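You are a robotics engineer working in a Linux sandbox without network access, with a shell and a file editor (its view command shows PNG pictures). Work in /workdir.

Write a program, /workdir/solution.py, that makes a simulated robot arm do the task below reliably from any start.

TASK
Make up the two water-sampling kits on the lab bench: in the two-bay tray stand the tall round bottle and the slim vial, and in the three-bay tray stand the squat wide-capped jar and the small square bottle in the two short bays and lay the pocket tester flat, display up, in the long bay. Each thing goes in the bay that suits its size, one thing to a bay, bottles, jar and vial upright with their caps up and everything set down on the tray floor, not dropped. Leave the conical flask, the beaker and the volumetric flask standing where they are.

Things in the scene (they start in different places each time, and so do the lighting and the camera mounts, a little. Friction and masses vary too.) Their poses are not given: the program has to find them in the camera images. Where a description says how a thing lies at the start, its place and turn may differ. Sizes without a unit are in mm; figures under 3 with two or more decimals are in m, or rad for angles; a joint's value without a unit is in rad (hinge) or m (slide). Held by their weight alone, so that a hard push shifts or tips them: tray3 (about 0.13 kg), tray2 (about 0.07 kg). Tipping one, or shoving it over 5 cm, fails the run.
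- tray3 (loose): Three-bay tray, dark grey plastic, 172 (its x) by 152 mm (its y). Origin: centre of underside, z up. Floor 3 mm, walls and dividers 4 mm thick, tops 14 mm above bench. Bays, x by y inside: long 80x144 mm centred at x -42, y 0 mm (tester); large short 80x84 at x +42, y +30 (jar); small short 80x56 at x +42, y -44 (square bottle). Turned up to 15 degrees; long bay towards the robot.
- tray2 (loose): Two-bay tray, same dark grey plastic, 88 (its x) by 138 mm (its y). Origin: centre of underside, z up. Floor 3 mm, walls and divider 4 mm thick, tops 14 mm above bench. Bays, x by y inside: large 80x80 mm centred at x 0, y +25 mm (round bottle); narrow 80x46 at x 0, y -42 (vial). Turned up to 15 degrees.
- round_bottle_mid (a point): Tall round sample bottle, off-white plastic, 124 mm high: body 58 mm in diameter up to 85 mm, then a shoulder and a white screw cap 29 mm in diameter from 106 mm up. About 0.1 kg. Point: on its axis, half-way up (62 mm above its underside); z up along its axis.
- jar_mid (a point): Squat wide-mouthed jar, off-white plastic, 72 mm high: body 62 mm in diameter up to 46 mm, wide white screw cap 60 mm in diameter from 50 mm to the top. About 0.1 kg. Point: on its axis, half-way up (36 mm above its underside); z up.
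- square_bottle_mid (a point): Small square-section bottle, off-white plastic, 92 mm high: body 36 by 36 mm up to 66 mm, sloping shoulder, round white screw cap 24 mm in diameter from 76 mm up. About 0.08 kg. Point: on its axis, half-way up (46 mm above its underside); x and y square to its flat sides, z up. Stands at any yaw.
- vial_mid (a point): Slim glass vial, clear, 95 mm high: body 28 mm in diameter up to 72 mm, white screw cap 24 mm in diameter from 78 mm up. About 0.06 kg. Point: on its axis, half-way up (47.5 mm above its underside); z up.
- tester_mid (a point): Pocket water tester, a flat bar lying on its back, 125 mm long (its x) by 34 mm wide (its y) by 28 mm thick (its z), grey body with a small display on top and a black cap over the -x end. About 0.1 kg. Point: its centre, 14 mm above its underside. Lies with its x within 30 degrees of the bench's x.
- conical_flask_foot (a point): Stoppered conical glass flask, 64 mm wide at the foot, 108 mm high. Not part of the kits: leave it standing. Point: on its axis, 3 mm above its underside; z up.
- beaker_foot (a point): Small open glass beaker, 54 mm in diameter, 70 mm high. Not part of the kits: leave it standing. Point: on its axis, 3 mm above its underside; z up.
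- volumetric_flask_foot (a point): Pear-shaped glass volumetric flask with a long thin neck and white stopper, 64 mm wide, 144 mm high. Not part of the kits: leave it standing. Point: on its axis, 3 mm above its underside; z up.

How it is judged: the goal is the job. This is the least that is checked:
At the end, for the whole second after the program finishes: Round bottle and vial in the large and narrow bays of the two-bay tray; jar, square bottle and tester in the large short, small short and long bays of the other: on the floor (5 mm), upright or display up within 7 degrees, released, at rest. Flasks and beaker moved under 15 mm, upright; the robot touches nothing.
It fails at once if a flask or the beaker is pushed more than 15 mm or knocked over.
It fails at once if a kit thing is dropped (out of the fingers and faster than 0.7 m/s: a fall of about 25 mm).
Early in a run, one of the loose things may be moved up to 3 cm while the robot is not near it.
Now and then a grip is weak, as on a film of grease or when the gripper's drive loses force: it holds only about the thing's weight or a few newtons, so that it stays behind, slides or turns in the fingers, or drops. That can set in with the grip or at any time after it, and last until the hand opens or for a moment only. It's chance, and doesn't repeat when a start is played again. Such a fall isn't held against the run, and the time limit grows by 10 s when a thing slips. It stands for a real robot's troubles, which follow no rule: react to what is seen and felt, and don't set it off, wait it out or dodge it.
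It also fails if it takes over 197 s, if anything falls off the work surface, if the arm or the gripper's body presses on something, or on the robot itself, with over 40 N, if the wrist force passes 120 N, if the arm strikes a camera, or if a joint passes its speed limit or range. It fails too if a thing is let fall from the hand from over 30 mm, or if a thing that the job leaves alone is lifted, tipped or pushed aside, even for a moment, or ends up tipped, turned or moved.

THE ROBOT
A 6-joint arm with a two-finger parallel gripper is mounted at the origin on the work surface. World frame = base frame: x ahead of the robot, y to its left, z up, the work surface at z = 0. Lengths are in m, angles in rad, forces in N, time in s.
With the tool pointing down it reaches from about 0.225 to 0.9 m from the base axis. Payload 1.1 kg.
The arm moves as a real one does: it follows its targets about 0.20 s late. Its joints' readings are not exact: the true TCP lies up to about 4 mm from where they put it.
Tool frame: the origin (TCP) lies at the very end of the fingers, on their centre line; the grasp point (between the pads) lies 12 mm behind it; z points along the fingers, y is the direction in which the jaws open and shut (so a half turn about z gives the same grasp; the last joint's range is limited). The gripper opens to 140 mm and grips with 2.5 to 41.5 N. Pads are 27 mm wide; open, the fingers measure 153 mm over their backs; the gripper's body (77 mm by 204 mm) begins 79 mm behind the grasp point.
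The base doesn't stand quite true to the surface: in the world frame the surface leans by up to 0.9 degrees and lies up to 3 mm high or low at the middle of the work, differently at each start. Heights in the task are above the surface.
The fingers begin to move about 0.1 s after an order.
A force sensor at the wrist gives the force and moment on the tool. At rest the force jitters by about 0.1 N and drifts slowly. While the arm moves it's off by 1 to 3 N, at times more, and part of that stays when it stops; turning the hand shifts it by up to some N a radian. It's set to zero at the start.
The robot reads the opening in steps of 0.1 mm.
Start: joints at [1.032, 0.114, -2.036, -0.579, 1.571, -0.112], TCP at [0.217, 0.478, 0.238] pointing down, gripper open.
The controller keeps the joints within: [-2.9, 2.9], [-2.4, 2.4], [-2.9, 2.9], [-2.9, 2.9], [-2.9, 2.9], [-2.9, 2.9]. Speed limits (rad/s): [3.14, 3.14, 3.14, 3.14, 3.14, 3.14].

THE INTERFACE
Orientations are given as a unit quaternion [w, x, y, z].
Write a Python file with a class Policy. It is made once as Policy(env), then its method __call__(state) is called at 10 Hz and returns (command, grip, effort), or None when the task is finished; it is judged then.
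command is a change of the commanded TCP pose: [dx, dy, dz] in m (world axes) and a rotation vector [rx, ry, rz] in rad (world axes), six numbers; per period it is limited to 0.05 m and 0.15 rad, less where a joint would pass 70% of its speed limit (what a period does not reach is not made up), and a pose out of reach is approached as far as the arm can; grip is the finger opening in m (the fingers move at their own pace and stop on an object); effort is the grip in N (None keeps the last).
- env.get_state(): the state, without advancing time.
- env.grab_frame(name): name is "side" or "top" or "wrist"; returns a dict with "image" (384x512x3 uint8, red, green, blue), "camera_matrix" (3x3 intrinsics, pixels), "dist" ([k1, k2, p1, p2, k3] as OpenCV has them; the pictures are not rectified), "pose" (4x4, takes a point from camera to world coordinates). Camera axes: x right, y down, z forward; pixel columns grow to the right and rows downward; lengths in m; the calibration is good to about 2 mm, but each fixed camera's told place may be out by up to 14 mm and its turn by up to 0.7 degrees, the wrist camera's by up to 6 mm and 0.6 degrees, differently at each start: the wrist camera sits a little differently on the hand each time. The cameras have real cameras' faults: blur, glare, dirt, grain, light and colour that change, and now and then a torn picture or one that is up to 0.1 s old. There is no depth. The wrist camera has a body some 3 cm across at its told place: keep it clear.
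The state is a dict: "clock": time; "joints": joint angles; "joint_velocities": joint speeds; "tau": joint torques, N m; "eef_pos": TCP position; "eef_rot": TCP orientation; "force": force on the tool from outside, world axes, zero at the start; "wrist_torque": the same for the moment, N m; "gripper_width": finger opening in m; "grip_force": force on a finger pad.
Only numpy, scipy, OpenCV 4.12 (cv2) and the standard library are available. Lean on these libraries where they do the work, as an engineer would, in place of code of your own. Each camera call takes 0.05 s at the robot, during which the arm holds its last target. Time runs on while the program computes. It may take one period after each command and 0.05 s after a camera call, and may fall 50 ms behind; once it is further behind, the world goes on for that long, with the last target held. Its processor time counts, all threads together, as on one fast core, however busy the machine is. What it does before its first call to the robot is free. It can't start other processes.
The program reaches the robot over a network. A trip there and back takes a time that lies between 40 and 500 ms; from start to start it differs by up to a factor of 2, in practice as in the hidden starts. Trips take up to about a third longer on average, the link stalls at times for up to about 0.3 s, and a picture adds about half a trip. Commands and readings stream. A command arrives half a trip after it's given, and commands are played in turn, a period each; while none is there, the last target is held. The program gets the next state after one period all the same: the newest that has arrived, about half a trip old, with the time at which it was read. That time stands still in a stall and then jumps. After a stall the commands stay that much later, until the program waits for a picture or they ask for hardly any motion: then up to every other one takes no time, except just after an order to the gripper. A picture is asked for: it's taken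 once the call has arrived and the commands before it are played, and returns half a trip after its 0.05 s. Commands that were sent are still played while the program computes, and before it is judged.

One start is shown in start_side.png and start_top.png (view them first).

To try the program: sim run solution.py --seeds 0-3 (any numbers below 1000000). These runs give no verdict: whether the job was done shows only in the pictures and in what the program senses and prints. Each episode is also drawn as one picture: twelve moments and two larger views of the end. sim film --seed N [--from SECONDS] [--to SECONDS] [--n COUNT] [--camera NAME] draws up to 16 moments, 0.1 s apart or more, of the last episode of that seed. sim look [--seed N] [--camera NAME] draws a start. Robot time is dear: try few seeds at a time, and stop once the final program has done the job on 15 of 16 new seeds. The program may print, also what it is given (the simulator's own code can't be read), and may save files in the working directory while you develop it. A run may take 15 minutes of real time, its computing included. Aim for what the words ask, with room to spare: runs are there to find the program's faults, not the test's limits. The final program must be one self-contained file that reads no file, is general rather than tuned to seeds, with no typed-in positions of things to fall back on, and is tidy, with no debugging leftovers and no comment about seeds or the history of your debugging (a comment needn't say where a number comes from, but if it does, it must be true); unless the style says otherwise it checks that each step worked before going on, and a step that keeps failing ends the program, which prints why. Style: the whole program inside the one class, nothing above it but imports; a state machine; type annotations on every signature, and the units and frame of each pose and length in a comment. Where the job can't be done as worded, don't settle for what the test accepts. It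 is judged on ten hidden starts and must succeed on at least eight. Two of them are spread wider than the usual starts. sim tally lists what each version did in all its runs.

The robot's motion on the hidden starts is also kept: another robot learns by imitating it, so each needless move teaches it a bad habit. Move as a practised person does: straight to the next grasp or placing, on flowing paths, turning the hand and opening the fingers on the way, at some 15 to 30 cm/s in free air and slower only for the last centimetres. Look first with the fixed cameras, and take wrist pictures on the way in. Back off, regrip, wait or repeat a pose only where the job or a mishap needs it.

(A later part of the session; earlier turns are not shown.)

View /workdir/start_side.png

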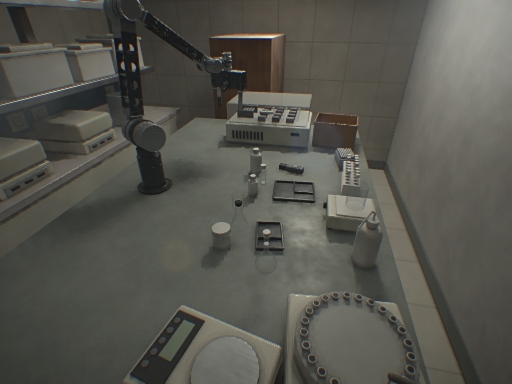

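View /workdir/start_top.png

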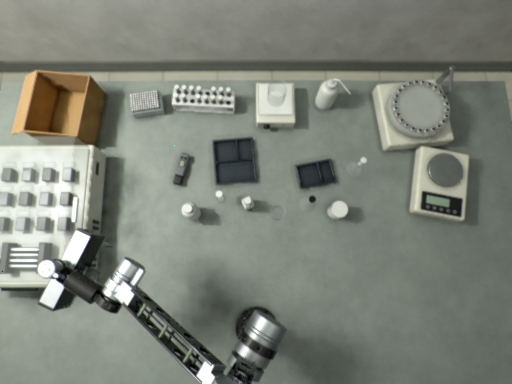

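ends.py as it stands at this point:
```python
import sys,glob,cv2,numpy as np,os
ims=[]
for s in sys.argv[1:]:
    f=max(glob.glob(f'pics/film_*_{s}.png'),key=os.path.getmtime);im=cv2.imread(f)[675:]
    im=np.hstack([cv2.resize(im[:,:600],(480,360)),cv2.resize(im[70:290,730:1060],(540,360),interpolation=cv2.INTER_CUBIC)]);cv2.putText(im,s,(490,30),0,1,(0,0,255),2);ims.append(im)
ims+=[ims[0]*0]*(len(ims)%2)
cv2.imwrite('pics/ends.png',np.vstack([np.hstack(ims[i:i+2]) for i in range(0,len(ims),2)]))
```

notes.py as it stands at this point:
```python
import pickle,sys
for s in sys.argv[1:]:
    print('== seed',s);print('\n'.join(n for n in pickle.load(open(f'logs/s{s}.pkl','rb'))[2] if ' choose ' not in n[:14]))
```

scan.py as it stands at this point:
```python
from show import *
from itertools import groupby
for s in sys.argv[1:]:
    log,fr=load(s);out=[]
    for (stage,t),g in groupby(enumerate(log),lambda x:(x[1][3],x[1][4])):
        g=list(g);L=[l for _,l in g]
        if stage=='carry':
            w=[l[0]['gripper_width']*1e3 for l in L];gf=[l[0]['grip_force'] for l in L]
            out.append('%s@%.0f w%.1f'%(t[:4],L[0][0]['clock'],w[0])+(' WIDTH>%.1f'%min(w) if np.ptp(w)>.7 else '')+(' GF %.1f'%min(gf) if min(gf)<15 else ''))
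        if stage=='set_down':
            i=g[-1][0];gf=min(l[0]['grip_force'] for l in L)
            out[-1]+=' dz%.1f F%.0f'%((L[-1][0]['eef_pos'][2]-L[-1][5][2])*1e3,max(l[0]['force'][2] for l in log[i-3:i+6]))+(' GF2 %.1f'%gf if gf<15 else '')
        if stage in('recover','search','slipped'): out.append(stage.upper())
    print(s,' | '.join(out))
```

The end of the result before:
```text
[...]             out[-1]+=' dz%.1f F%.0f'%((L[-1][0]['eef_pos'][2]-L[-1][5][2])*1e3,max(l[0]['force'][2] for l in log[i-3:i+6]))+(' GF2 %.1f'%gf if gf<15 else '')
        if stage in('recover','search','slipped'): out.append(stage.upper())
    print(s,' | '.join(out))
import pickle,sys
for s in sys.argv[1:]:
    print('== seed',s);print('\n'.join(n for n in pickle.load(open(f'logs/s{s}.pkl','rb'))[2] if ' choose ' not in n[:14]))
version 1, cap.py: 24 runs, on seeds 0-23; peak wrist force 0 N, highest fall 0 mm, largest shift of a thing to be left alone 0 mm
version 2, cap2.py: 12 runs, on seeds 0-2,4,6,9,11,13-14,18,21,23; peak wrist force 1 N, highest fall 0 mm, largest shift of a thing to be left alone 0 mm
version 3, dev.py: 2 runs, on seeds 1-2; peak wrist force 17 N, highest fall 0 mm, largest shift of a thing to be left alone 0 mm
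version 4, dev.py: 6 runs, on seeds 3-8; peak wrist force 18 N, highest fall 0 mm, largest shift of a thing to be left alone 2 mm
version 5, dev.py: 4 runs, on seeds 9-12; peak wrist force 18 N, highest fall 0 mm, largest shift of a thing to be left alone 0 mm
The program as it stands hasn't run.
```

```bash
cd /workdir && python3 ends.py 9 10 11 12; python3 notes.py 9 10 | cut -c1-230; python3 scan.py 9 10 11 12; cat out.txt; sim --help
```

View /workdir/pics/ends.png

```text
== seed 9
  0.0 survey None -> choose
        look 0.13s bench [ 0.8 -0.6  2.4] vial* 0.75 [-15  10  -1] | coni* 0.84 [-6 -4  0] | volu 0.45  | beak 0.42 
  1.2 approach vial -> grasp pick [ 0.401  0.315  0.044  1.038 -0.   ] put [ 0.526  0.027  0.046  1.037 -0.   ] w 0.028 clr 0.023
  5.3 grasp vial -> carry
        look 0.15s bench [-1.7 -4.1  4.8] volu 0.29  | beak* 0.38 [427  20  -1] | two-* 0.65 [ 7  4 -3]
        look   in hand [-3. -6.  0.]
  7.0 carry vial -> set_down
 10.4 set_down vial -> release
        look 0.14s bench [-1.4 -3.7  5. ] vial* 0.77 [ 1 -1  0] | volu 0.27  | beak 0.00  | two-* 0.75 [ 0 -1  0]
 12.2 release vial -> choose
        look 0.15s bench [-0.8 -3.7  1.6] jar* 0.87 [-4 -3  0] | volu 0.32  | beak* 0.66 [2 1 1] | thre* 0.75 [2 1 2] | test* 0.91 [-2 -4 -1]
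 12.8 approach jar -> grasp pick [ 0.402 -0.154  0.025  0.519 -0.   ] put [ 0.583 -0.077  0.028  0.393 -0.   ] w 0.062 clr 0.022
 15.2 grasp jar -> carry
        look 0.13s bench [-1.3 -2.2 -0.4] vial* 0.77 [0 1 0] | volu 0.23  | thre* 0.74 [-2  0  0] | two-* 0.70 [0 1 0]
        look   in hand [-1.  1.  0.]
 17.0 carry jar -> set_down
 19.9 set_down jar -> release
        look 0.10s bench [-1.4 -6.1  2. ] jar* 0.83 [ 0  0 -1] | volu 0.29  | two-* 0.67 [-1  0  0]
 21.6 release jar -> choose
        look 0.09s bench [-1.  -9.   0.2] roun* 0.68 [-3  1 -1] | volu 0.37  | test* 0.84 [2 2 0]
 22.1 approach tester -> grasp pick [ 0.494 -0.374  0.007 -0.35  -0.   ] put [ 0.502 -0.117  0.01  -1.438 -0.   ] w 0.034 clr 0.017
 24.9 grasp tester -> carry
        look 0.10s bench [ -0.8 -10.    0.9] jar* 0.62 [0 0 0] | volu 0.21  | thre* 0.68 [-1 -1  0]
        look   in hand [1. 1. 0.]
 26.8 carry tester -> set_down
 30.0 set_down tester -> release
        look 0.13s bench [ -0.2 -11.7   1.9] volu 0.20  | thre* 0.68 [0 0 0] | test* 0.69 [1 1 0]
 31.6 release tester -> choose
        look 0.17s bench [-0.3 -9.   3. ] jar* 0.66 [2 0 0] | squa* 0.66 [-2 -2 -2] | roun* 0.73 [ 0 -1  1] | volu 0.31  | thre* 0.72 [2 1 0] | test* 0.70 [2 0 0]
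 32.1 approach square bottle -> grasp pick [ 0.402 -0.26   0.048 -1.059 -0.   ] put [ 0.593 -0.151  0.049 -1.442 -0.   ] w 0.036 clr 0.015
 34.5 grasp square bottle -> carry
        look 0.08s bench [ 0.2 -9.   3.3] volu 0.52  | thre* 0.73 [-2 -1  0]
        look   in hand [-1. -1.  0.]
 36.3 carry square bottle -> set_down
 39.0 set_down square bottle -> release
        look 0.09s bench [ -0.9 -10.3   3.7] squa* 0.63 [1 0 0] | volu 0.29 
 40.9 release square bottle -> choose
        look 0.06s bench [ -0.6 -11.6   3.5] roun* 0.65 [3 2 0] | volu 0.32 
 41.5 approach round bottle -> grasp pick [ 0.373 -0.339  0.055 -1.297 -0.   ] put [ 0.522  0.098  0.057 -1.112 -0.   ] w 0.058 clr 0.043
 44.1 grasp round bottle -> carry
        look 0.12s bench [ -1.4 -12.3   2.6] vial* 0.79 [-4 -2  0] | volu 0.62  | beak* 0.54 [-4 -3  0] | two-* 0.69 [-4 -3  0]
        look   in hand [-1. -1.  0.]
 45.6 carry round bottle -> set_down
 49.4 set_down round bottle -> release
        look 0.11s bench [ -1.6 -12.8   3.1] roun* 0.52 [ 2 -1  0] | vial* 0.62 [0 0 0] | volu 0.29  | two-* 0.59 [0 0 0]
 51.5 release round bottle -> choose
        look 0.13s bench [ -1.8 -13.3   3.3] roun* 0.77 [0 0 0] | vial* 0.80 [0 0 0] | volu 0.62  | beak* 0.53 [0 0 0] | two-* 0.69 [0 0 0]
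 52.1 finish round bottle -> done
== seed 10
  0.0 survey None -> choose
        look 0.10s bench [-0.5 -9.1  1. ] jar* 0.87 [-5 -8  0] | roun* 0.75 [ -5 -10  -1] | vial* 0.73 [-6 -6  0] | coni* 0.83 [-3 -6  0] | beak 0.27 
  0.9 approach vial -> grasp pick [ 0.452  0.009  0.042  0.786 -0.   ] put [ 0.676 -0.167  0.043  0.691 -0.   ] w 0.028 clr 0.024
  5.5 grasp vial -> carry
        look 0.09s bench [-0.6 -6.8  0.8] roun* 0.75 [0 2 1] | beak 0.30  | two-* 0.81 [3 2 0]
        look   in hand [-1.  0.  0.]
  7.2 carry vial -> set_down
  9.8 set_down vial -> release
        look 0.06s bench [-0.3 -6.5  1.4] vial* 0.60 [1 0 0] | beak 0.00  | two-* 0.75 [0 0 0]
 11.4 release vial -> choose
        look 0.12s bench [-0.3 -5.1  3.4] squa* 0.64 [ 1  1 -1] | vial* 0.87 [1 1 0] | beak 0.26  | test* 0.80 [-11  11  -3]
 11.9 approach square bottle -> grasp pick [ 0.542 -0.344  0.033 -0.009 -0.   ] put [ 0.66   0.031  0.037 -0.168 -0.   ] w 0.036 clr 0.039
 14.0 grasp square bottle -> carry
        look 0.09s bench [ 0.3 -4.9  4.6] beak 0.16  | thre* 0.75 [ 3  0 -1] | two-* 0.80 [-2 -2  0]
        look   in hand [-3. -4.  0.]
 15.7 carry square bottle -> set_down
 18.6 set_down square bottle -> release
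        look 0.07s bench [-0.2 -5.5  4. ] squa* 0.43 [1 0 0] | beak 0.28 
 20.4 release square bottle -> choose
        look 0.16s bench [-0.5 -6.3  3.7] jar* 0.65 [0 0 0] | squa* 0.72 [2 1 0] | roun* 0.68 [1 0 0] | beak 0.48  | thre* 0.65 [0 1 0] | two-* 0.76 [1 0 0] | test* 0.79 [-1 -1  2]
 20.9 approach round bottle -> grasp pick [ 0.541 -0.101  0.054 -0.267 -0.   ] put [ 0.668 -0.1    0.056 -0.619 -0.   ] w 0.058 clr 0.021
 22.8 grasp round bottle -> carry
        look 0.13s bench [-0.9 -7.4  3.5] squa* 0.70 [0 0 0] | vial* 0.75 [ 0 -1  0] | beak 0.32  | two-* 0.77 [-1  0  0] | test* 0.74 [-1  0  0]
        look   in hand [-2. -4.  0.]
 24.4 carry round bottle -> set_down
 26.1 set_down round bottle -> release
        look 0.08s bench [-0.9 -7.   4.3] roun* 0.58 [2 0 0] | vial* 0.53 [-1  1  0] | beak 0.30  | two-* 0.78 [0 0 0]
 28.2 release round bottle -> choose
        look 0.09s bench [-0.8 -8.2  3.6] beak 0.00  | test* 0.87 [4 2 0]
 28.7 approach tester -> grasp pick [ 0.499 -0.259  0.013  0.39  -0.   ] put [ 0.589  0.09   0.017  1.389 -0.   ] w 0.034 clr 0.015
 31.1 grasp tester -> carry
        look 0.12s bench [ 0.1 -9.2  3.8] jar* 0.83 [-3 -3  0] | squa* 0.76 [-2 -4  0] | beak 0.26  | thre* 0.92 [-2 -3  0]
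        look   in hand [2. 0. 0.]
 32.9 carry tester -> set_down
 35.8 set_down tester -> release
        look 0.11s bench [ 0.5 -8.7  3.7] beak 0.33  | thre* 0.82 [ 0 -1  0] | test* 0.79 [ 2 -1  0]
 37.3 release tester -> choose
        look 0.12s bench [ 0.1 -8.9  3.5] jar* 0.91 [1 1 0] | beak 0.77  | thre* 0.86 [1 1 0] | test* 0.79 [1 1 0]
 37.8 approach jar -> grasp pick [ 0.467  0.101  0.027  1.049 -0.   ] put [ 0.676  0.102  0.028  0.866 -0.   ] w 0.062 clr 0.017
 39.5 grasp jar -> carry
        look 0.08s bench [-0.2 -9.   3.5] beak 0.31  | thre* 0.77 [-1  0  0]
        look   in hand [-2.  0.  0.]
 41.1 carry jar -> set_down
 43.1 set_down jar -> release
        look 0.04s bench [ 0.1 -8.8  3.5] jar* 0.82 [1 0 0] | beak 0.22 
 44.8 release jar -> choose
        look 0.13s bench [-0.4 -8.6  3.6] jar* 0.89 [1 1 0] | squa* 0.67 [0 1 0] | beak 0.24  | thre* 0.79 [0 0 0] | test* 0.75 [0 0 0]
 45.3 finish jar -> done
9 vial@7 w27.4 dz-0.9 F15 | jar@17 w61.6 dz0.7 F13 | test@27 w33.9 dz1.9 F17 | squa@36 w36.0 dz-1.2 F11 | roun@46 w57.3 dz-1.9 F17
10 vial@7 w27.4 dz-0.3 F8 | squa@16 w36.0 dz-2.4 F9 | roun@24 w57.5 dz-2.3 F9 | test@33 w33.9 dz1.7 F12 | jar@41 w61.2 dz1.3 F9
11 test@7 w33.9 dz1.3 F16 | squa@17 w36.0 dz-2.3 F9 | vial@27 w27.5 dz0.1 F13 | roun@36 w57.6 dz-1.0 F14 | jar@46 w61.6 dz0.3 F9
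12 vial@7 w27.4 dz6.8 F18 | roun@14 w57.7 dz2.5 F14 | squa@21 w36.0 dz-2.1 F8 | test@31 w33.8 dz0.6 F11 | jar@40 w61.5 dz1.2 F10
seed 9: ran (55.14 s, 4.63 s of it while the program computed)
  peaks (forces smoothed over 0.04 s; joint_speed as a share of its limit): {'wrist_N': 17.69, 'joint_speed': 0.41}
  printed:
    Both kits are made up.
    LOG 131125894 sur app gra car set rel app gra car set rel app gra car set rel app gra car set rel app gra car set rel fin
seed 10: ran (48.24 s, 4.09 s of it while the program computed)
  peaks (forces smoothed over 0.04 s; joint_speed as a share of its limit): {'wrist_N': 12.22, 'joint_speed': 0.48}
  printed:
    Both kits are made up.
    LOG 95662118 sur app gra car set rel app gra car set rel app gra car set rel app gra car set rel app gra car set rel fin
seed 11: ran (56.44 s, 5.1 s of it while the program computed)
  peaks (forces smoothed over 0.04 s; joint_speed as a share of its limit): {'wrist_N': 15.72, 'joint_speed': 0.43}
  printed:
    Both kits are made up.
    LOG 138901355 sur app gra car set rel app gra car set rel app gra car set rel app gra car set rel app gra car set rel fin
seed 12: ran (47.72 s, 3.72 s of it while the program computed)
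  peaks (forces smoothed over 0.04 s; joint_speed as a share of its limit): {'wrist_N': 18.25, 'joint_speed': 0.44}
  printed:
    Both kits are made up.
    LOG 96662408 sur app gra car set rel app gra car set rel app gra car set rel app gra car set rel app gra car set rel fin
seed 9 drawn, picture: /workdir/pics/film_48_9.png
seed 10 drawn, picture: /workdir/pics/film_48_10.png
seed 11 drawn, picture: /workdir/pics/film_48_11.png
seed 12 drawn, picture: /workdir/pics/film_48_12.png
4 run
usage: sim [-h] {run,look,film,tally} ...

positional arguments:
  {run,look,film,tally}

options:
  -h, --help            show this help message and exit
```

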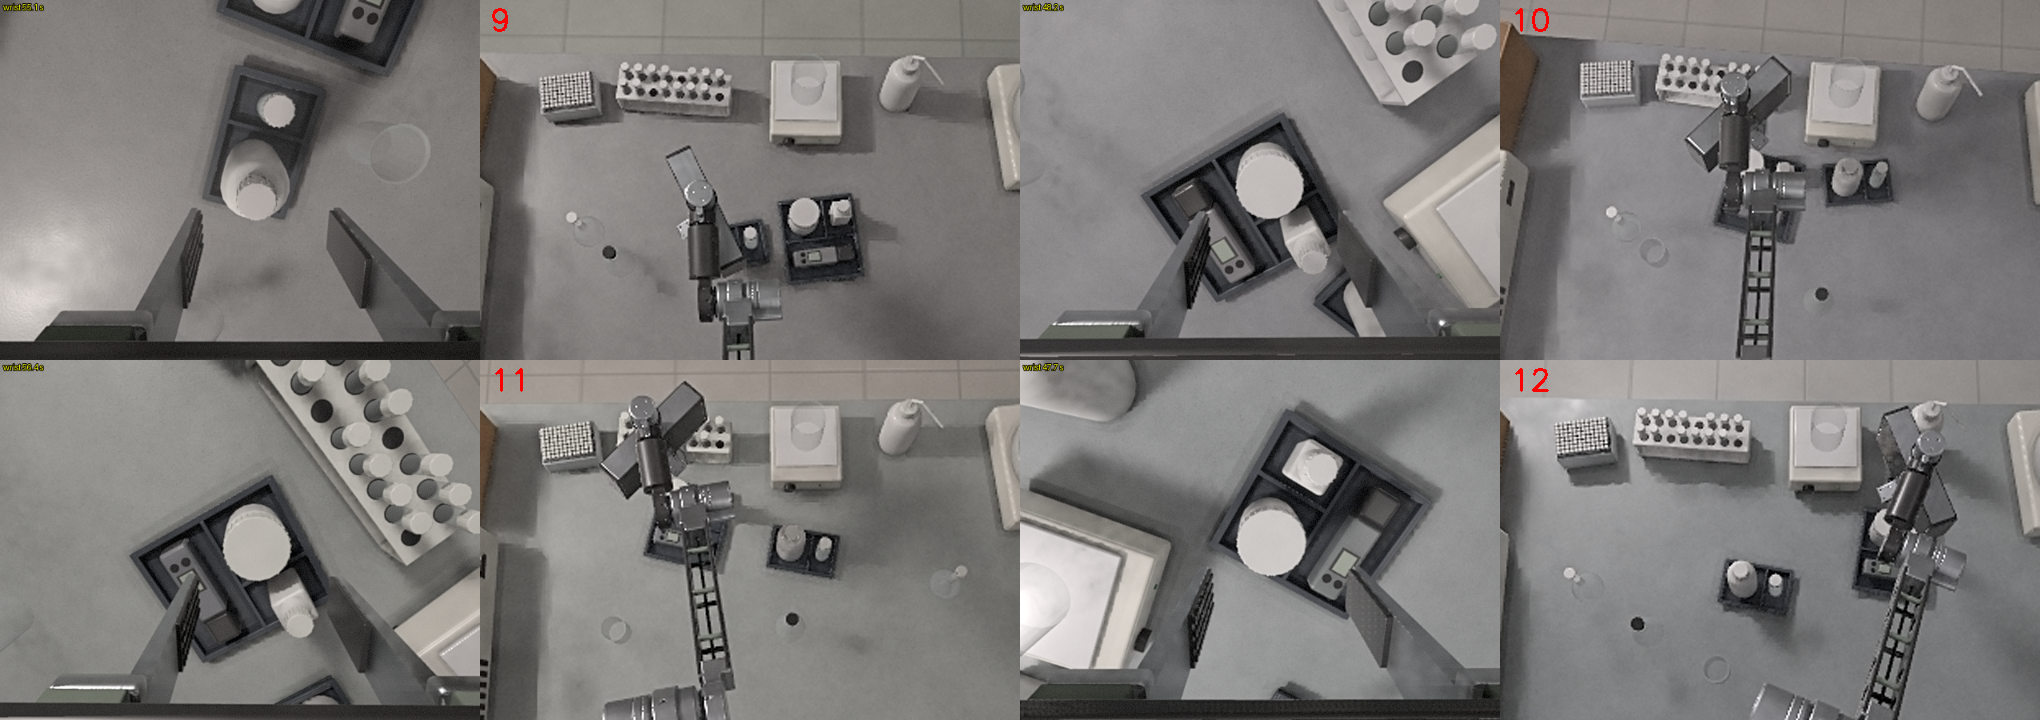

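```bash
cd /workdir && cat show.py trace.py; python3 notes.py 3 4 5 6 7 8 2>&1 | grep -v look | cut -c1-150 | grep -E "seed|appr"; python3 scan.py 3 4 5 6 7 8; ls pics | tail -30; sim tally --help; sim run --help
```

```text
from off import *
def load(s):
    log,fr,notes=pickle.load(open(f'logs/s{s}.pkl','rb'));return log,fr
def overlay(f,k=1):
    e=Env();e.s=f['s'];p=Policy(e);p.mean=f['mean'];e.q=[f];v=p._view('wrist')
    for n in f['packed']: p.things[n].packed=True
    for n,r in f['rest'].items():
        if r: p.things[n].shape=p.things[n].fallen
    for n in f.get('loose',[]): p.things[n].loose=True
    ex=[]
    if f['holding']: p.things[f['target']].shape=p.things[f['target']].standing
    if f['holding']:
        from scipy.spatial.transform import Rotation as Ro
        T=np.eye(4);T[:3,:3]=Ro.from_quat(f['s']['eef_rot'],scalar_first=True).as_matrix();T[:3,3]=f['s']['eef_pos'];ex=[(p.things[f['target']],T@f['grip2'])]
    im=draw(p,v,f,[p.things[n] for n in f['found']],k,ex);cv2.putText(im,'%.1f %s %s'%(f['s']['clock'],f['stage'],f['target']),(5,20),0,.6,(255,0,0),2);return im
if __name__=='__main__':
    for j,s in enumerate(sys.argv[1:]):
        log,fr=load(s);ims=[overlay(f) for f in fr if 'mean' in f];ims+=[ims[0]*0]*(-len(ims)%4)
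        cv2.imwrite(f'pics/o{j}.png',np.vstack([np.hstack(ims[i:i+4]) for i in range(0,len(ims),4)])[...,::-1])
from show import *
s=sys.argv[1];t0,t1=map(float,sys.argv[2:4]);log,fr=load(s)
for st,c,h,stage,t,put in log:
    if t0<=st['clock']<=t1: print('%.2f %-8s cmd %s got %s F %s M %s w %.1f>%.0f gf %.1f putz %.1f'%(st['clock'],stage,np.round(h[:3]*1e3,1),np.round(st['eef_pos']*1e3,1),np.round(st['force'],1),np.round(st['wrist_torque'],2),st['gripper_width']*1e3,c[1]*1e3 if c else 0,st['grip_force'],put[2]*1e3))
== seed 3
  3.4 approach tester -> grasp pick [ 0.498  0.367  0.002  1.577 -0.   ] put [ 0.453 -0.174  0.011  1.613 -0.   ] w 0.034 clr 0.039
 12.9 approach vial -> grasp pick [ 0.372 -0.347  0.041  0.784 -0.   ] put [ 0.652  0.048  0.04   0.618 -0.   ] w 0.028 clr 0.033
 20.8 approach round bottle -> grasp pick [ 0.496  0.19   0.052  0.55  -0.   ] put [ 0.66   0.112  0.056  0.629 -0.   ] w 0.058 clr 0.021
 28.7 approach jar -> grasp pick [ 0.383  0.227  0.022  0.523 -0.   ] put [ 0.533 -0.133  0.027  0.554 -0.   ] w 0.062 clr 0.029
 37.4 approach square bottle -> grasp pick [ 0.555  0.092  0.031  0.722 -0.   ] put [ 0.535 -0.205  0.035  1.603 -0.   ] w 0.036 clr 0.020
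== seed 4
  2.9 approach square bottle -> grasp pick [ 0.457 -0.05   0.05   0.726 -0.   ] put [ 0.729  0.101  0.05  -0.209 -0.   ] w 0.036 clr 0.043
 11.7 approach vial -> grasp pick [ 0.48  -0.151  0.043 -0.266 -0.   ] put [ 0.604 -0.048  0.045 -0.171 -0.   ] w 0.028 clr 0.030
 19.2 approach round bottle -> grasp pick [ 0.528 -0.35   0.056  0.014 -0.   ] put [ 0.615  0.018  0.059  0.627 -0.   ] w 0.058 clr 0.019
 27.9 approach tester -> grasp pick [ 0.518 -0.246  0.017 -0.343 -0.   ] put [ 0.66   0.167  0.019  1.354 -0.   ] w 0.034 clr 0.015
 36.8 approach jar -> grasp pick [ 0.404 -0.136  0.028  0.796 -0.   ] put [ 0.747  0.176  0.028  0.829 -0.   ] w 0.062 clr 0.017
== seed 5
  2.9 approach round bottle -> grasp pick [ 0.371  0.245  0.058  1.04  -0.   ] put [ 0.601  0.207  0.062  1.058 -0.   ] w 0.058 clr 0.057
 10.1 approach jar -> grasp pick [ 0.472  0.044  0.024 -0.263 -0.   ] put [ 0.566 -0.142  0.024 -0.367 -0.   ] w 0.062 clr 0.023
 18.6 approach square bottle -> grasp pick [ 0.514 -0.02   0.032 -0.074 -0.   ] put [ 0.559 -0.208  0.032 -1.686 -0.   ] w 0.036 clr 0.023
 26.7 approach tester -> grasp pick [ 0.604 -0.364  0.006 -1.534 -0.   ] put [ 0.482 -0.15   0.012 -1.681 -0.   ] w 0.034 clr 0.015
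 34.8 approach vial -> grasp pick [ 0.436 -0.294  0.051 -1.576 -0.   ] put [ 0.591  0.151  0.061 -1.549 -0.   ] w 0.028 clr 0.016
== seed 6
  3.2 approach round bottle -> grasp pick [ 0.36   0.232  0.057  1.03  -0.   ] put [ 0.666 -0.066  0.058  0.984 -0.   ] w 0.058 clr 0.024
 11.1 approach vial -> grasp pick [ 0.387 -0.306  0.044  1.049 -0.   ] put [ 0.658 -0.128  0.043  1.476 -0.   ] w 0.028 clr 0.015
 20.5 approach jar -> grasp pick [ 0.438 -0.042  0.028  0.514 -0.   ] put [ 0.709  0.135  0.028  0.461 -0.   ] w 0.062 clr 0.019
 29.1 approach tester -> grasp pick [ 0.561  0.3    0.009  0.159 -0.   ] put [ 0.623  0.111  0.011  1.503 -0.   ] w 0.034 clr 0.017
 36.9 approach square bottle -> grasp pick [ 0.426  0.165  0.037  0.979 -0.   ] put [ 0.704  0.06   0.038  1.501 -0.   ] w 0.036 clr 0.019
== seed 7
  2.9 approach round bottle -> grasp pick [ 0.344  0.255  0.058  1.046 -0.   ] put [ 0.651  0.205  0.062  0.932 -0.   ] w 0.058 clr 0.043
 10.1 approach square bottle -> grasp pick [ 0.435 -0.001  0.035 -0.99  -0.   ] put [ 0.554 -0.238  0.035 -0.145 -0.   ] w 0.036 clr 0.033
 19.3 approach jar -> grasp pick [ 0.497 -0.344  0.022 -1.039 -0.   ] put [ 0.566 -0.16   0.028 -1.186 -0.   ] w 0.062 clr 0.020
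 27.4 approach tester -> grasp pick [ 0.555 -0.411  0.009 -0.205 -0.   ] put [ 0.48  -0.179  0.016 -1.712 -0.   ] w 0.034 clr 0.015
 35.6 approach vial -> grasp pick [ 0.409 -0.295  0.038 -1.567 -0.   ] put [ 0.66   0.145  0.048 -1.414 -0.   ] w 0.028 clr 0.014
== seed 8
  3.1 approach round bottle -> grasp pick [ 0.352  0.32   0.053  1.053 -0.   ] put [ 0.524 -0.065  0.057  0.984 -0.   ] w 0.058 clr 0.038
 11.1 approach square bottle -> grasp pick [ 0.353 -0.242  0.048 -0.336 -0.   ] put [ 0.735  0.159  0.051  0.147 -0.   ] w 0.036 clr 0.049
 20.4 approach tester -> grasp pick [ 0.615 -0.352  0.012  0.94  -0.   ] put [ 0.643  0.193  0.016  1.705 -0.   ] w 0.034 clr 0.014
 30.3 approach vial -> grasp pick [ 0.513  0.176  0.04   1.565 -0.   ] put [ 0.538 -0.117  0.043  1.501 -0.   ] w 0.028 clr 0.014
 38.4 approach jar -> grasp pick [ 0.427 -0.317  0.025  1.31  -0.   ] put [ 0.723  0.232  0.027  1.182 -0.   ] w 0.062 clr 0.024
3 test@7 w33.9 dz-3.8 F19 | vial@17 w27.4 GF 2.3 dz6.9 F16 | roun@24 w57.6 dz1.9 F11 | jar@33 w61.7 dz-0.1 F15 | squa@41 w36.0 dz-0.7 F14
4 squa@8 w36.0 dz-0.5 F8 | vial@16 w27.4 dz1.4 F9 | roun@23 w57.7 dz0.8 F11 | test@32 w33.9 dz1.8 F8 | jar@41 w61.3 GF 7.3 dz4.1 F9
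5 roun@6 w57.2 dz1.2 F8 | jar@14 w61.2 dz0.5 F10 | squa@22 w36.1 dz1.0 F12 | test@31 w33.9 dz0.8 F16 | vial@38 w27.2 dz0.1 F10
6 roun@7 w57.7 dz5.8 F10 | vial@16 w27.4 dz1.1 F11 | jar@24 w61.3 dz0.5 F11 | test@33 w33.9 dz2.4 F11 | squa@41 w36.1 dz0.5 F11
7 roun@6 w57.7 dz2.2 F11 | squa@15 w36.0 dz0.2 F11 | jar@23 w61.1 dz1.3 F13 | test@31 w33.9 dz1.7 F17 | vial@39 w27.5 dz1.3 F16
8 roun@6 w57.7 dz1.1 F17 | squa@15 w36.1 dz-1.3 F10 | test@25 w33.9 dz0.9 F11 | vial@34 w27.4 dz2.0 F15 | jar@42 w61.1 dz0.7 F9
film_27_0.png
film_27_1.png
film_27_2.png
film_36_11.png
film_36_13.png
film_36_14.png
film_36_18.png
film_36_21.png
film_36_23.png
film_36_4.png
film_36_6.png
film_36_9.png
film_38_1.png
film_38_2.png
film_44_3.png
film_44_4.png
film_44_5.png
film_44_6.png
film_44_7.png
film_44_8.png
film_48_10.png
film_48_11.png
film_48_12.png
film_48_9.png
look_1.png
look_2.png
look_3.png
o0.png
o1.png
o2.png
usage: sim tally [-h] [program]

positional arguments:
  program

options:
  -h, --help  show this help message and exit
usage: sim run [-h] [--seeds SEEDS] [--film] program

positional arguments:
  program

options:
  -h, --help     show this help message and exit
  --seeds SEEDS
  --film
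```

```bash
cd /workdir && cat > bumps.py <<'E'
import pickle,sys,numpy as np
for s in sys.argv[1:]:
    log,fr,notes=pickle.load(open(f'logs/s{s}.pkl','rb'))
    t=np.array([l[0]['clock'] for l in log]);F=np.array([l[0]['force'] for l in log]);M=np.array([l[0]['wrist_torque'] for l in log])
    out=[];last=-9
    for i in range(2,len(log)-2):
        d=F[i]-np.median(F[i-2:i+3],0)
        if (np.linalg.norm(d[:2])>1.2 or abs(d[2])>2) and t[i]-last>.5 and log[i][3] not in('set_down','release'):
            out.append('%.1f %s %s %s z%.0f'%(t[i],log[i][3][:4],log[i][4][:4],np.round(d,1),log[i][0]['eef_pos'][2]*1e3));last=t[i]
    print(s,'\n   '.join(out))
E
python3 bumps.py 3 4 5 6 7 8 9 10 11 12; python3 notes.py 3 4 5 6 7 8 | grep -E "seed|look" | python3 -c "
import sys,re
for l in sys.stdin:
    if 'seed' in l: print('\n'+l.strip(),end=' ')
    else:
        for m in re.findall(r'((?:coni|volu|beak)\* [\d.]+ \[[^\]]*\])',l): print(m,end='; ')
"
```

```text
3 4.3 appr test [ 0.  -1.5 -0.9] z240
   5.0 appr test [-1.2  0.   0. ] z179
   6.2 gras test [ 0.3 -1.5  0.3] z106
   8.1 carr test [1.2 1.  0. ] z68
   9.0 carr test [ 1.1 -0.8  0. ] z147
   9.8 carr test [-1.1  1.8  0. ] z143
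   13.5 appr vial [-1.2 -0.2 -2. ] z15
   14.1 appr vial [-2.6  0.   1.3] z122
   15.7 gras vial [1.3 1.4 0.4] z124
   16.7 carr vial [-0.7  0.2  3.2] z42
   17.6 carr vial [-1.8  1.7  0. ] z88
   18.2 carr vial [ 0.5 -2.9 -0.2] z89
   21.4 appr roun [-1.3 -0.2 -0.2] z60
   22.0 appr roun [-1.3  0.  -0.2] z157
   23.4 gras roun [-0.  -1.5  0.3] z161
   24.7 carr roun [-1.1 -0.1  2.6] z53
   25.3 carr roun [ 0.4 -1.4 -0.1] z109
   26.0 carr roun [-0.2 -1.6 -2.3] z170
   29.9 appr jar [ 2.5 -2.7  0.3] z158
   30.5 appr jar [ 0.   0.9 -2. ] z165
   32.3 gras jar [2.  1.3 1.2] z66
   33.1 carr jar [-0.5 -0.1  2.7] z23
   34.5 carr jar [0.  1.3 1.4] z73
   38.0 appr squa [ 1.6 -0.6  0.5] z65
   38.8 appr squa [-2.   1.1 -1.3] z162
   40.2 gras squa [-0.  -1.8  0.2] z104
   41.5 carr squa [ 0.  -1.3  0. ] z37
   42.2 carr squa [ 1.5 -0.6 -2.4] z123
   42.8 carr squa [ 1.5 -1.3  0. ] z124
4 3.5 appr squa [-1.5  0.   0.8] z238
   4.2 appr squa [1.6 0.  0.9] z239
   4.8 appr squa [ 0.  -1.5  2.3] z239
   6.8 gras squa [-1.6  1.  -1.4] z121
   7.7 carr squa [-0.2 -0.   2.1] z51
   8.3 carr squa [1.7 1.1 1. ] z92
   8.9 carr squa [ 0.5  1.4 -0.6] z96
   12.5 appr vial [-0.3 -1.8 -0.2] z99
   13.3 appr vial [ 0.5  1.3 -0.6] z168
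   15.1 gras vial [ 0.   1.5 -1.2] z101
   16.5 carr vial [-0.4 -1.6  0.1] z80
   20.2 appr roun [1.4 1.7 0.1] z131
   21.0 appr roun [-1.4  0.   0.7] z169
   22.3 gras roun [ 0.4 -1.3 -0.9] z140
   23.6 carr roun [-0.2  0.1 -2.3] z60
   24.5 carr roun [1.2 0.  0.2] z173
   25.2 carr roun [1.1 1.9 0. ] z174
   28.7 appr test [-0.6 -2.2  0.8] z106
   29.3 appr test [-1.2 -2.6 -1.2] z168
   29.9 appr test [0.  0.  2.2] z168
   32.3 carr test [-0.1  0.4  2.3] z18
   32.9 carr test [-1.3 -1.6 -1.5] z81
   33.5 carr test [-1.6  1.6 -0.3] z161
   34.1 carr test [ 0.2  1.5 -1.7] z161
   37.5 appr jar [ 0.9 -1.   1.9] z47
   38.1 appr jar [ 0.5 -1.2  1.3] z137
   39.0 appr jar [0.  1.2 0.7] z169
   40.5 gras jar [ 0.7 -1.7 -0.2] z85
   41.3 carr jar [-0.2  0.4  2.1] z30
   42.1 carr jar [ 1.7 -2.5 -4.4] z111
   42.8 carr jar [ 0.  -1.5  0. ] z172
   47.0 fini jar [ 0.8 -1.2  1. ] z117
5 3.4 appr roun [-1.2  0.  -0.2] z238
   4.0 appr roun [1.6 0.  0. ] z238
   5.7 gras roun [-1.6  0.   0. ] z121
   6.8 carr roun [ 0.  -1.3  0. ] z61
   7.5 carr roun [-2.4 -0.4  0.7] z107
   10.8 appr jar [ 1.5  0.  -0.5] z76
   11.5 appr jar [-1.3 -0.4  1. ] z166
   13.4 gras jar [1.7 0.  1.2] z120
   15.1 carr jar [-0.  2.  0.] z51
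   15.8 carr jar [ 1.8 -1.6  0. ] z134
   16.4 carr jar [ 1.5  0.3 -1.3] z85
   19.4 appr squa [ 0.  -1.1  2.6] z72
   21.1 gras squa [-1.3  0.   0.2] z134
   22.2 carr squa [-0.4 -0.3  2.1] z34
   22.9 carr squa [-1.8 -0.4  0.1] z95
   23.4 carr squa [ 3.7 -0.5  0. ] z123
   24.1 carr squa [-0.  -1.4 -0.6] z123
   27.9 appr test [ 0.6  2.4 -0.2] z135
   29.6 gras test [1.9 0.  0. ] z109
   31.2 carr test [-1.1 -0.6 -1.8] z52
   31.9 carr test [-0.5  0.3  2.7] z123
   35.6 appr vial [-1.7 -0.3  0. ] z43
   36.4 appr vial [ 1.3 -0.3 -0.2] z158
   38.5 carr vial [-0.6  0.1  2. ] z53
   39.1 carr vial [-0.8 -1.5  1.1] z115
   39.8 carr vial [-0.3  0.  -2.2] z179
   40.4 carr vial [-1.1 -0.7  0. ] z180
   44.5 fini vial [-1.1  0.8 -0.9] z109
6 3.9 appr roun [ 1.4  0.  -1.1] z239
   6.8 carr roun [-0.4 -0.3  2.8] z59
   7.4 carr roun [0.  1.9 2.8] z114
   8.4 carr roun [0.  1.5 0. ] z183
   9.0 carr roun [1.7 2.7 1.7] z154
   11.7 appr vial [ 1.8  0.1 -1.4] z72
   12.3 appr vial [ 0.4 -2.5  0. ] z162
   13.1 appr vial [1.7 0.  0.9] z168
   14.7 gras vial [ 1.5 -0.2  0. ] z108
   15.9 carr vial [ 0.7  0.  -2.5] z46
   16.5 carr vial [0.  1.5 1.3] z136
   17.1 carr vial [-1.  -2.5 -0.4] z160
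   21.5 appr jar [ 1.7  0.  -1. ] z125
   22.3 appr jar [-1.5  0.1  0.5] z171
   24.0 gras jar [ 1.3  0.4 -0.5] z54
   24.7 carr jar [-0.9  0.5  3.7] z30
   25.6 carr jar [-1.5 -1.3 -0.6] z138
   26.4 carr jar [-1.5  1.4 -2.1] z134
   29.7 appr test [ 0.   1.3 -1.8] z40
   30.3 appr test [2.9 1.6 1. ] z147
   31.7 gras test [0.7 1.  0. ] z156
   32.3 gras test [-1.1 -2.1  0. ] z49
   33.1 carr test [-0.3 -0.2  2.2] z10
   33.8 carr test [ 2.2  1.8 -1.1] z58
   34.5 carr test [-1.1  0.6 -0.5] z58
   37.6 appr squa [-0.6  1.2  1.1] z36
   38.2 appr squa [1.9 1.1 0.2] z149
   39.9 gras squa [-1.9  0.7  0.7] z111
   40.9 carr squa [-0.4  0.   3.5] z39
   41.5 carr squa [-0.5  0.  -2.8] z93
   42.1 carr squa [-3.  -1.5  0.9] z127
   46.2 fini squa [ 1.4  0.1 -0.3] z62
7 3.6 appr roun [-0.8  0.8 -2.5] z239
   4.4 gras roun [ 1.5 -0.8  0. ] z171
   5.3 gras roun [-0.9 -1.  -0.7] z140
   6.4 carr roun [-0.6 -0.2  2.7] z60
   7.0 carr roun [-0.5  1.1  0.6] z106
   7.6 carr roun [0.  1.3 0.5] z107
   10.7 appr squa [-1.4  0.7  0.1] z75
   11.3 appr squa [-0.2 -2.8  1.9] z164
   11.9 appr squa [-0.1  1.4  0.7] z167
   14.1 gras squa [0.4 1.3 0.9] z155
   15.3 carr squa [-1.3  0.1  2.8] z36
   15.9 carr squa [-1.3  0.   0. ] z74
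   16.5 carr squa [1.5 0.  0.3] z122
   20.2 appr jar [1.7 1.4 0. ] z100
   21.9 gras jar [-1.1  0.8 -0.4] z151
   23.4 carr jar [ 1.4 -1.1  0. ] z24
   24.9 carr jar [ 1.2  0.1 -1. ] z128
   28.2 appr test [0.  1.5 0. ] z74
   28.8 appr test [0.  1.6 0. ] z159
   30.5 gras test [ 0.1 -1.3 -0.9] z96
   31.7 carr test [ 1.2 -0.9  0. ] z11
   32.3 carr test [-1.3 -0.4  0.8] z92
   33.0 carr test [-1.7  2.3  0. ] z126
   36.2 appr vial [-1.3  0.   0.6] z22
   36.9 appr vial [-0.9  1.6  0. ] z135
   38.4 gras vial [1.9 0.  0. ] z99
   39.4 carr vial [-0.5  0.4  2.3] z39
   40.0 carr vial [ 1.1 -0.8  0.3] z100
   40.8 carr vial [0.  1.5 0.5] z166
   45.3 fini vial [ 0.   1.3 -1. ] z61
8 3.6 appr roun [-1.   0.8  0.9] z238
   5.8 gras roun [ 1.1  1.6 -0.2] z73
   7.1 carr roun [0.  1.4 0. ] z110
   7.7 carr roun [-1.1  1.3  0. ] z179
   8.3 carr roun [2.4 0.  0.7] z179
   12.0 appr squa [1.2 0.  0.1] z113
   13.0 appr squa [ 0.  -2.9 -0.1] z167
   14.4 gras squa [0.  1.4 0.1] z145
   15.4 carr squa [-0.9  0.3  2.5] z50
   16.0 carr squa [-1. -1.  0.] z86
   16.6 carr squa [-2.1 -3.3  0. ] z186
   17.4 carr squa [ 0.4  1.6 -0.7] z190
   18.0 carr squa [ 0.9 -1.   0.1] z106
   21.2 appr test [ 1.7 -0.7  0.3] z90
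   22.0 appr test [1.8 0.3 0.3] z166
   22.6 appr test [0.8 1.1 0.4] z166
   23.3 gras test [-0.5 -1.2 -0.9] z166
   24.8 gras test [-1.5  0.  -1.2] z47
   26.1 carr test [1.9 0.3 0. ] z59
   27.1 carr test [ 1.4 -0.5 -0. ] z77
   27.9 carr test [ 1.4 -0.2 -0.3] z78
   31.3 appr vial [ 0.  -2.2 -0.5] z96
   32.8 gras vial [ 0.6 -1.2  0.8] z142
   35.1 carr vial [ 0.7 -1.  -0.8] z179
   39.2 appr jar [-1.2  1.  -0. ] z104
   40.0 appr jar [ 0.   0.  -2.1] z167
   41.4 gras jar [0.4 1.2 0.7] z107
   42.8 carr jar [-1.2 -0.3  1.1] z47
   43.4 carr jar [ 2.1 -1.7 -0.8] z155
   44.1 carr jar [0.7 1.5 1.7] z171
   44.7 carr jar [0.  0.  2.5] z171
   49.0 fini jar [-1.3 -1.2  0.5] z125
9 3.9 appr vial [-1.2 -1.   0.5] z238
   4.4 appr vial [ 0.2  1.5 -0.3] z237
   6.5 gras vial [ 1.4  1.  -0. ] z59
   8.2 carr vial [ 1.  -1.2  2. ] z191
   8.8 carr vial [ 1.1 -1.1  0.6] z209
   9.8 carr vial [ 1.1 -1.2  0. ] z155
   13.5 appr jar [-0.8  1.2 -0.3] z56
   14.4 appr jar [ 1.6  0.5 -0.6] z165
   16.1 gras jar [ 0.3  2.  -0.3] z128
   17.2 carr jar [-0.9  0.6  3.3] z27
   18.0 carr jar [1.7 0.4 0. ] z119
   18.7 carr jar [ 1.5 -0.8 -0.1] z190
   23.0 appr test [ 1.3  2.3 -2.3] z63
   23.7 appr test [0.8 2.1 0.1] z163
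   24.3 appr test [0.7 1.6 0. ] z164
   26.0 gras test [0.3 1.3 1. ] z89
   28.6 carr test [ 0.7  0.  -2.1] z169
   29.3 carr test [-0.2 -1.5  0.9] z151
   33.0 appr squa [-1.8  0.5  2. ] z46
   33.6 appr squa [ 0.3  2.1 -2.2] z153
   35.5 gras squa [-1.7  0.   0.6] z130
   36.5 carr squa [-0.4 -0.1  2. ] z49
   38.4 carr squa [1.6 0.1 1.8] z203
   42.6 appr roun [-1.4  1.6  0. ] z140
   43.2 appr roun [ 1.3 -0.5  0. ] z166
   46.0 carr roun [ 1.3 -1.   0. ] z57
   47.0 carr roun [-1.6 -0.3 -1.8] z211
   47.6 carr roun [-1.3  0.4  0.3] z219
   48.4 carr roun [-0.2 -1.6 -0.1] z219
   49.0 carr roun [ 1.4 -0.2 -0. ] z190
   52.8 fini roun [1.4 1.8 0.8] z75
10 3.8 appr vial [ 1.9 -1.   2.3] z239
   4.5 appr vial [ 0.5 -1.3 -0.6] z239
   5.1 appr vial [ 0.  -1.9  0.1] z197
   6.7 gras vial [ 1.1 -1.1 -1.2] z66
   7.4 carr vial [-0.4  0.1  3.3] z44
   8.0 carr vial [-0.2 -1.8 -0.5] z104
   8.5 carr vial [ 0.9 -0.9  0.2] z182
   9.2 carr vial [1.4 0.  0. ] z159
   13.2 appr squa [-0.8  0.9 -0.6] z163
   15.3 gras squa [-1.3  1.2 -1.1] z49
   15.9 carr squa [-0.5  0.2  2.1] z35
   16.8 carr squa [-1.4  0.1  0.8] z144
   17.5 carr squa [ 2.7 -0.6  0.3] z153
   18.1 carr squa [0.2 1.3 0.9] z128
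   21.7 appr roun [-0.9  1.8  0. ] z84
   22.3 appr roun [ 2.  -0.3  1.1] z165
   23.7 gras roun [0.5 1.7 0.9] z120
   24.6 carr roun [-0.3  0.3  2.4] z56
   25.2 carr roun [-1.7 -0.7 -0.2] z118
   29.5 appr test [ 1.3  0.4 -0.4] z83
   30.1 appr test [ 0.  -1.5  0.4] z164
   30.7 appr test [1.4 1.3 0.5] z166
   34.1 carr test [ 1.4 -2.1 -1.3] z101
   34.7 carr test [ 0.7  0.4 -2.5] z102
   39.0 appr jar [-0.9  1.   0. ] z125
   40.1 gras jar [ 0.  -1.4  0.3] z154
   41.3 carr jar [-0.4  0.2  3. ] z28
   41.9 carr jar [-2.5 -0.6  0. ] z88
   42.5 carr jar [-1.2 -0.1  0.7] z120
   45.9 fini jar [0.7 1.1 1.4] z54
11 3.7 appr test [-2.1  1.   0. ] z239
   4.2 appr test [-1.3  0.5  0.6] z230
   5.9 gras test [ 1.3 -0.4  0. ] z143
   6.5 gras test [-1.   0.8 -0.5] z31
   7.3 carr test [1.4 0.1 0. ] z10
   8.0 carr test [0.2 2.4 0.6] z125
   8.9 carr test [ 0.6 -1.7  0.8] z172
   13.5 appr squa [-0.2 -1.4  0.9] z54
   14.1 appr squa [-2.   0.7  0.3] z156
   14.7 gras squa [-1.3  1.8  0.3] z162
   15.9 gras squa [-0.8 -1.6 -0.1] z138
   16.5 gras squa [-1.7 -0.  -0.2] z37
   17.2 carr squa [ 1.3 -0.6 -0.5] z31
   18.6 carr squa [-1.5  0.   0. ] z196
   23.2 appr vial [-1.4  0.4 -0.4] z56
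   24.0 appr vial [ 0.8 -1.9  0. ] z164
   26.0 gras vial [-1.6 -1.1  0. ] z86
   27.8 carr vial [0.  0.  2.2] z174
   28.5 carr vial [-1.   0.9 -0.8] z205
   32.5 appr roun [-1.2  0.9  0. ] z67
   33.1 appr roun [-1.3 -1.8  0.1] z162
   33.9 appr roun [ 0.  -1.3  0.5] z166
   35.3 gras roun [-0.4 -1.3 -0.6] z88
   36.8 carr roun [ 0.  -1.4 -0.4] z149
   37.6 carr roun [1.4 1.2 0. ] z217
   38.2 carr roun [-2.1  0.7 -0.4] z217
   42.6 appr jar [ 0.  -1.7 -0.9] z78
   43.2 appr jar [ 2.3 -0.3  0. ] z163
   44.0 appr jar [ 1.3  0.  -0.6] z165
   45.6 gras jar [ 1.  -0.8  0. ] z125
   47.2 carr jar [ 0.2  1.6 -1. ] z62
   47.8 carr jar [-0.2 -1.7  0.5] z173
   48.7 carr jar [0.  1.6 1.9] z189
   49.2 carr jar [ 1.5 -0.5 -0. ] z189
   49.9 carr jar [0.  1.6 0.2] z189
   54.1 fini jar [ 1.3 -0.2 -0.5] z46
12 3.7 appr vial [ 1.2 -0.7  0.9] z239
   4.5 appr vial [-0.3  0.   2.2] z239
   6.1 gras vial [ 0.  -1.3  1.8] z152
   7.2 carr vial [-0.9 -0.1  2.1] z42
   8.0 carr vial [-1.3 -0.   0. ] z115
   11.2 appr roun [ 0.8 -1.4  0. ] z94
   12.8 gras roun [-1.1 -0.9  1.2] z135
   13.7 gras roun [-0.4 -1.2  1. ] z56
   14.3 carr roun [-0.8 -1.3  0.2] z70
   14.9 carr roun [ 1.1 -0.9  0. ] z164
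   18.8 appr squa [0.9 1.4 0. ] z85
   19.4 appr squa [ 0.8 -0.9  0.9] z163
   20.4 gras squa [-1.6  0.5  0.7] z159
   21.6 carr squa [-0.6 -0.1  2.4] z34
   22.4 carr squa [-0.5 -1.3  1.1] z117
   22.9 carr squa [1.1 1.1 0. ] z180
   23.6 carr squa [ 1.1  1.3 -0.8] z181
   24.4 carr squa [ 0.5  1.3 -0.3] z167
   27.9 appr test [-1.2 -1.1  0.4] z54
   28.5 appr test [-1.9 -1.1  0. ] z160
   30.2 gras test [-0.9  2.6 -0.4] z147
   31.4 carr test [-0.3  0.1  2.1] z24
   32.9 carr test [ 1.3 -0.1 -0.8] z112
   33.7 carr test [0.  2.9 0.6] z112
   37.2 appr jar [ 1.4  0.3 -0.4] z72
   37.8 appr jar [-1.5  0.   1.8] z170
   39.2 gras jar [0.8 1.1 1.2] z89
   40.1 carr jar [-0.4  0.3  2.4] z33
   40.8 carr jar [-1.5  0.3 -1.1] z95
   41.4 carr jar [-1.7  0.8  0.5] z146
   42.1 carr jar [ 1.4  1.2 -0.2] z144
   45.4 fini jar [-1.1 -1.3  0. ] z49

== seed 3 coni* 0.78 [2 4 0]; volu* 0.48 [-1 -1  0]; beak* 0.35 [438 -33   0]; 
== seed 4 
== seed 5 coni* 0.63 [-2  5  0]; beak* 0.72 [ 387 -355   -1]; 
== seed 6 beak* 0.50 [ 458 -219   -2]; beak* 0.33 [-1  1  0]; coni* 0.72 [-1  2  0]; beak* 0.42 [-2  0  0]; 
== seed 7 coni* 0.71 [ 1 -4  0]; beak* 0.61 [490 -49  -2]; 
== seed 8 coni* 0.73 [-5  3  0]; beak* 0.44 [426 -76  -5]; coni* 0.84 [0 2 0]; beak* 0.63 [-1 -1  1]; beak* 0.38 [-1 -1 -1];
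```

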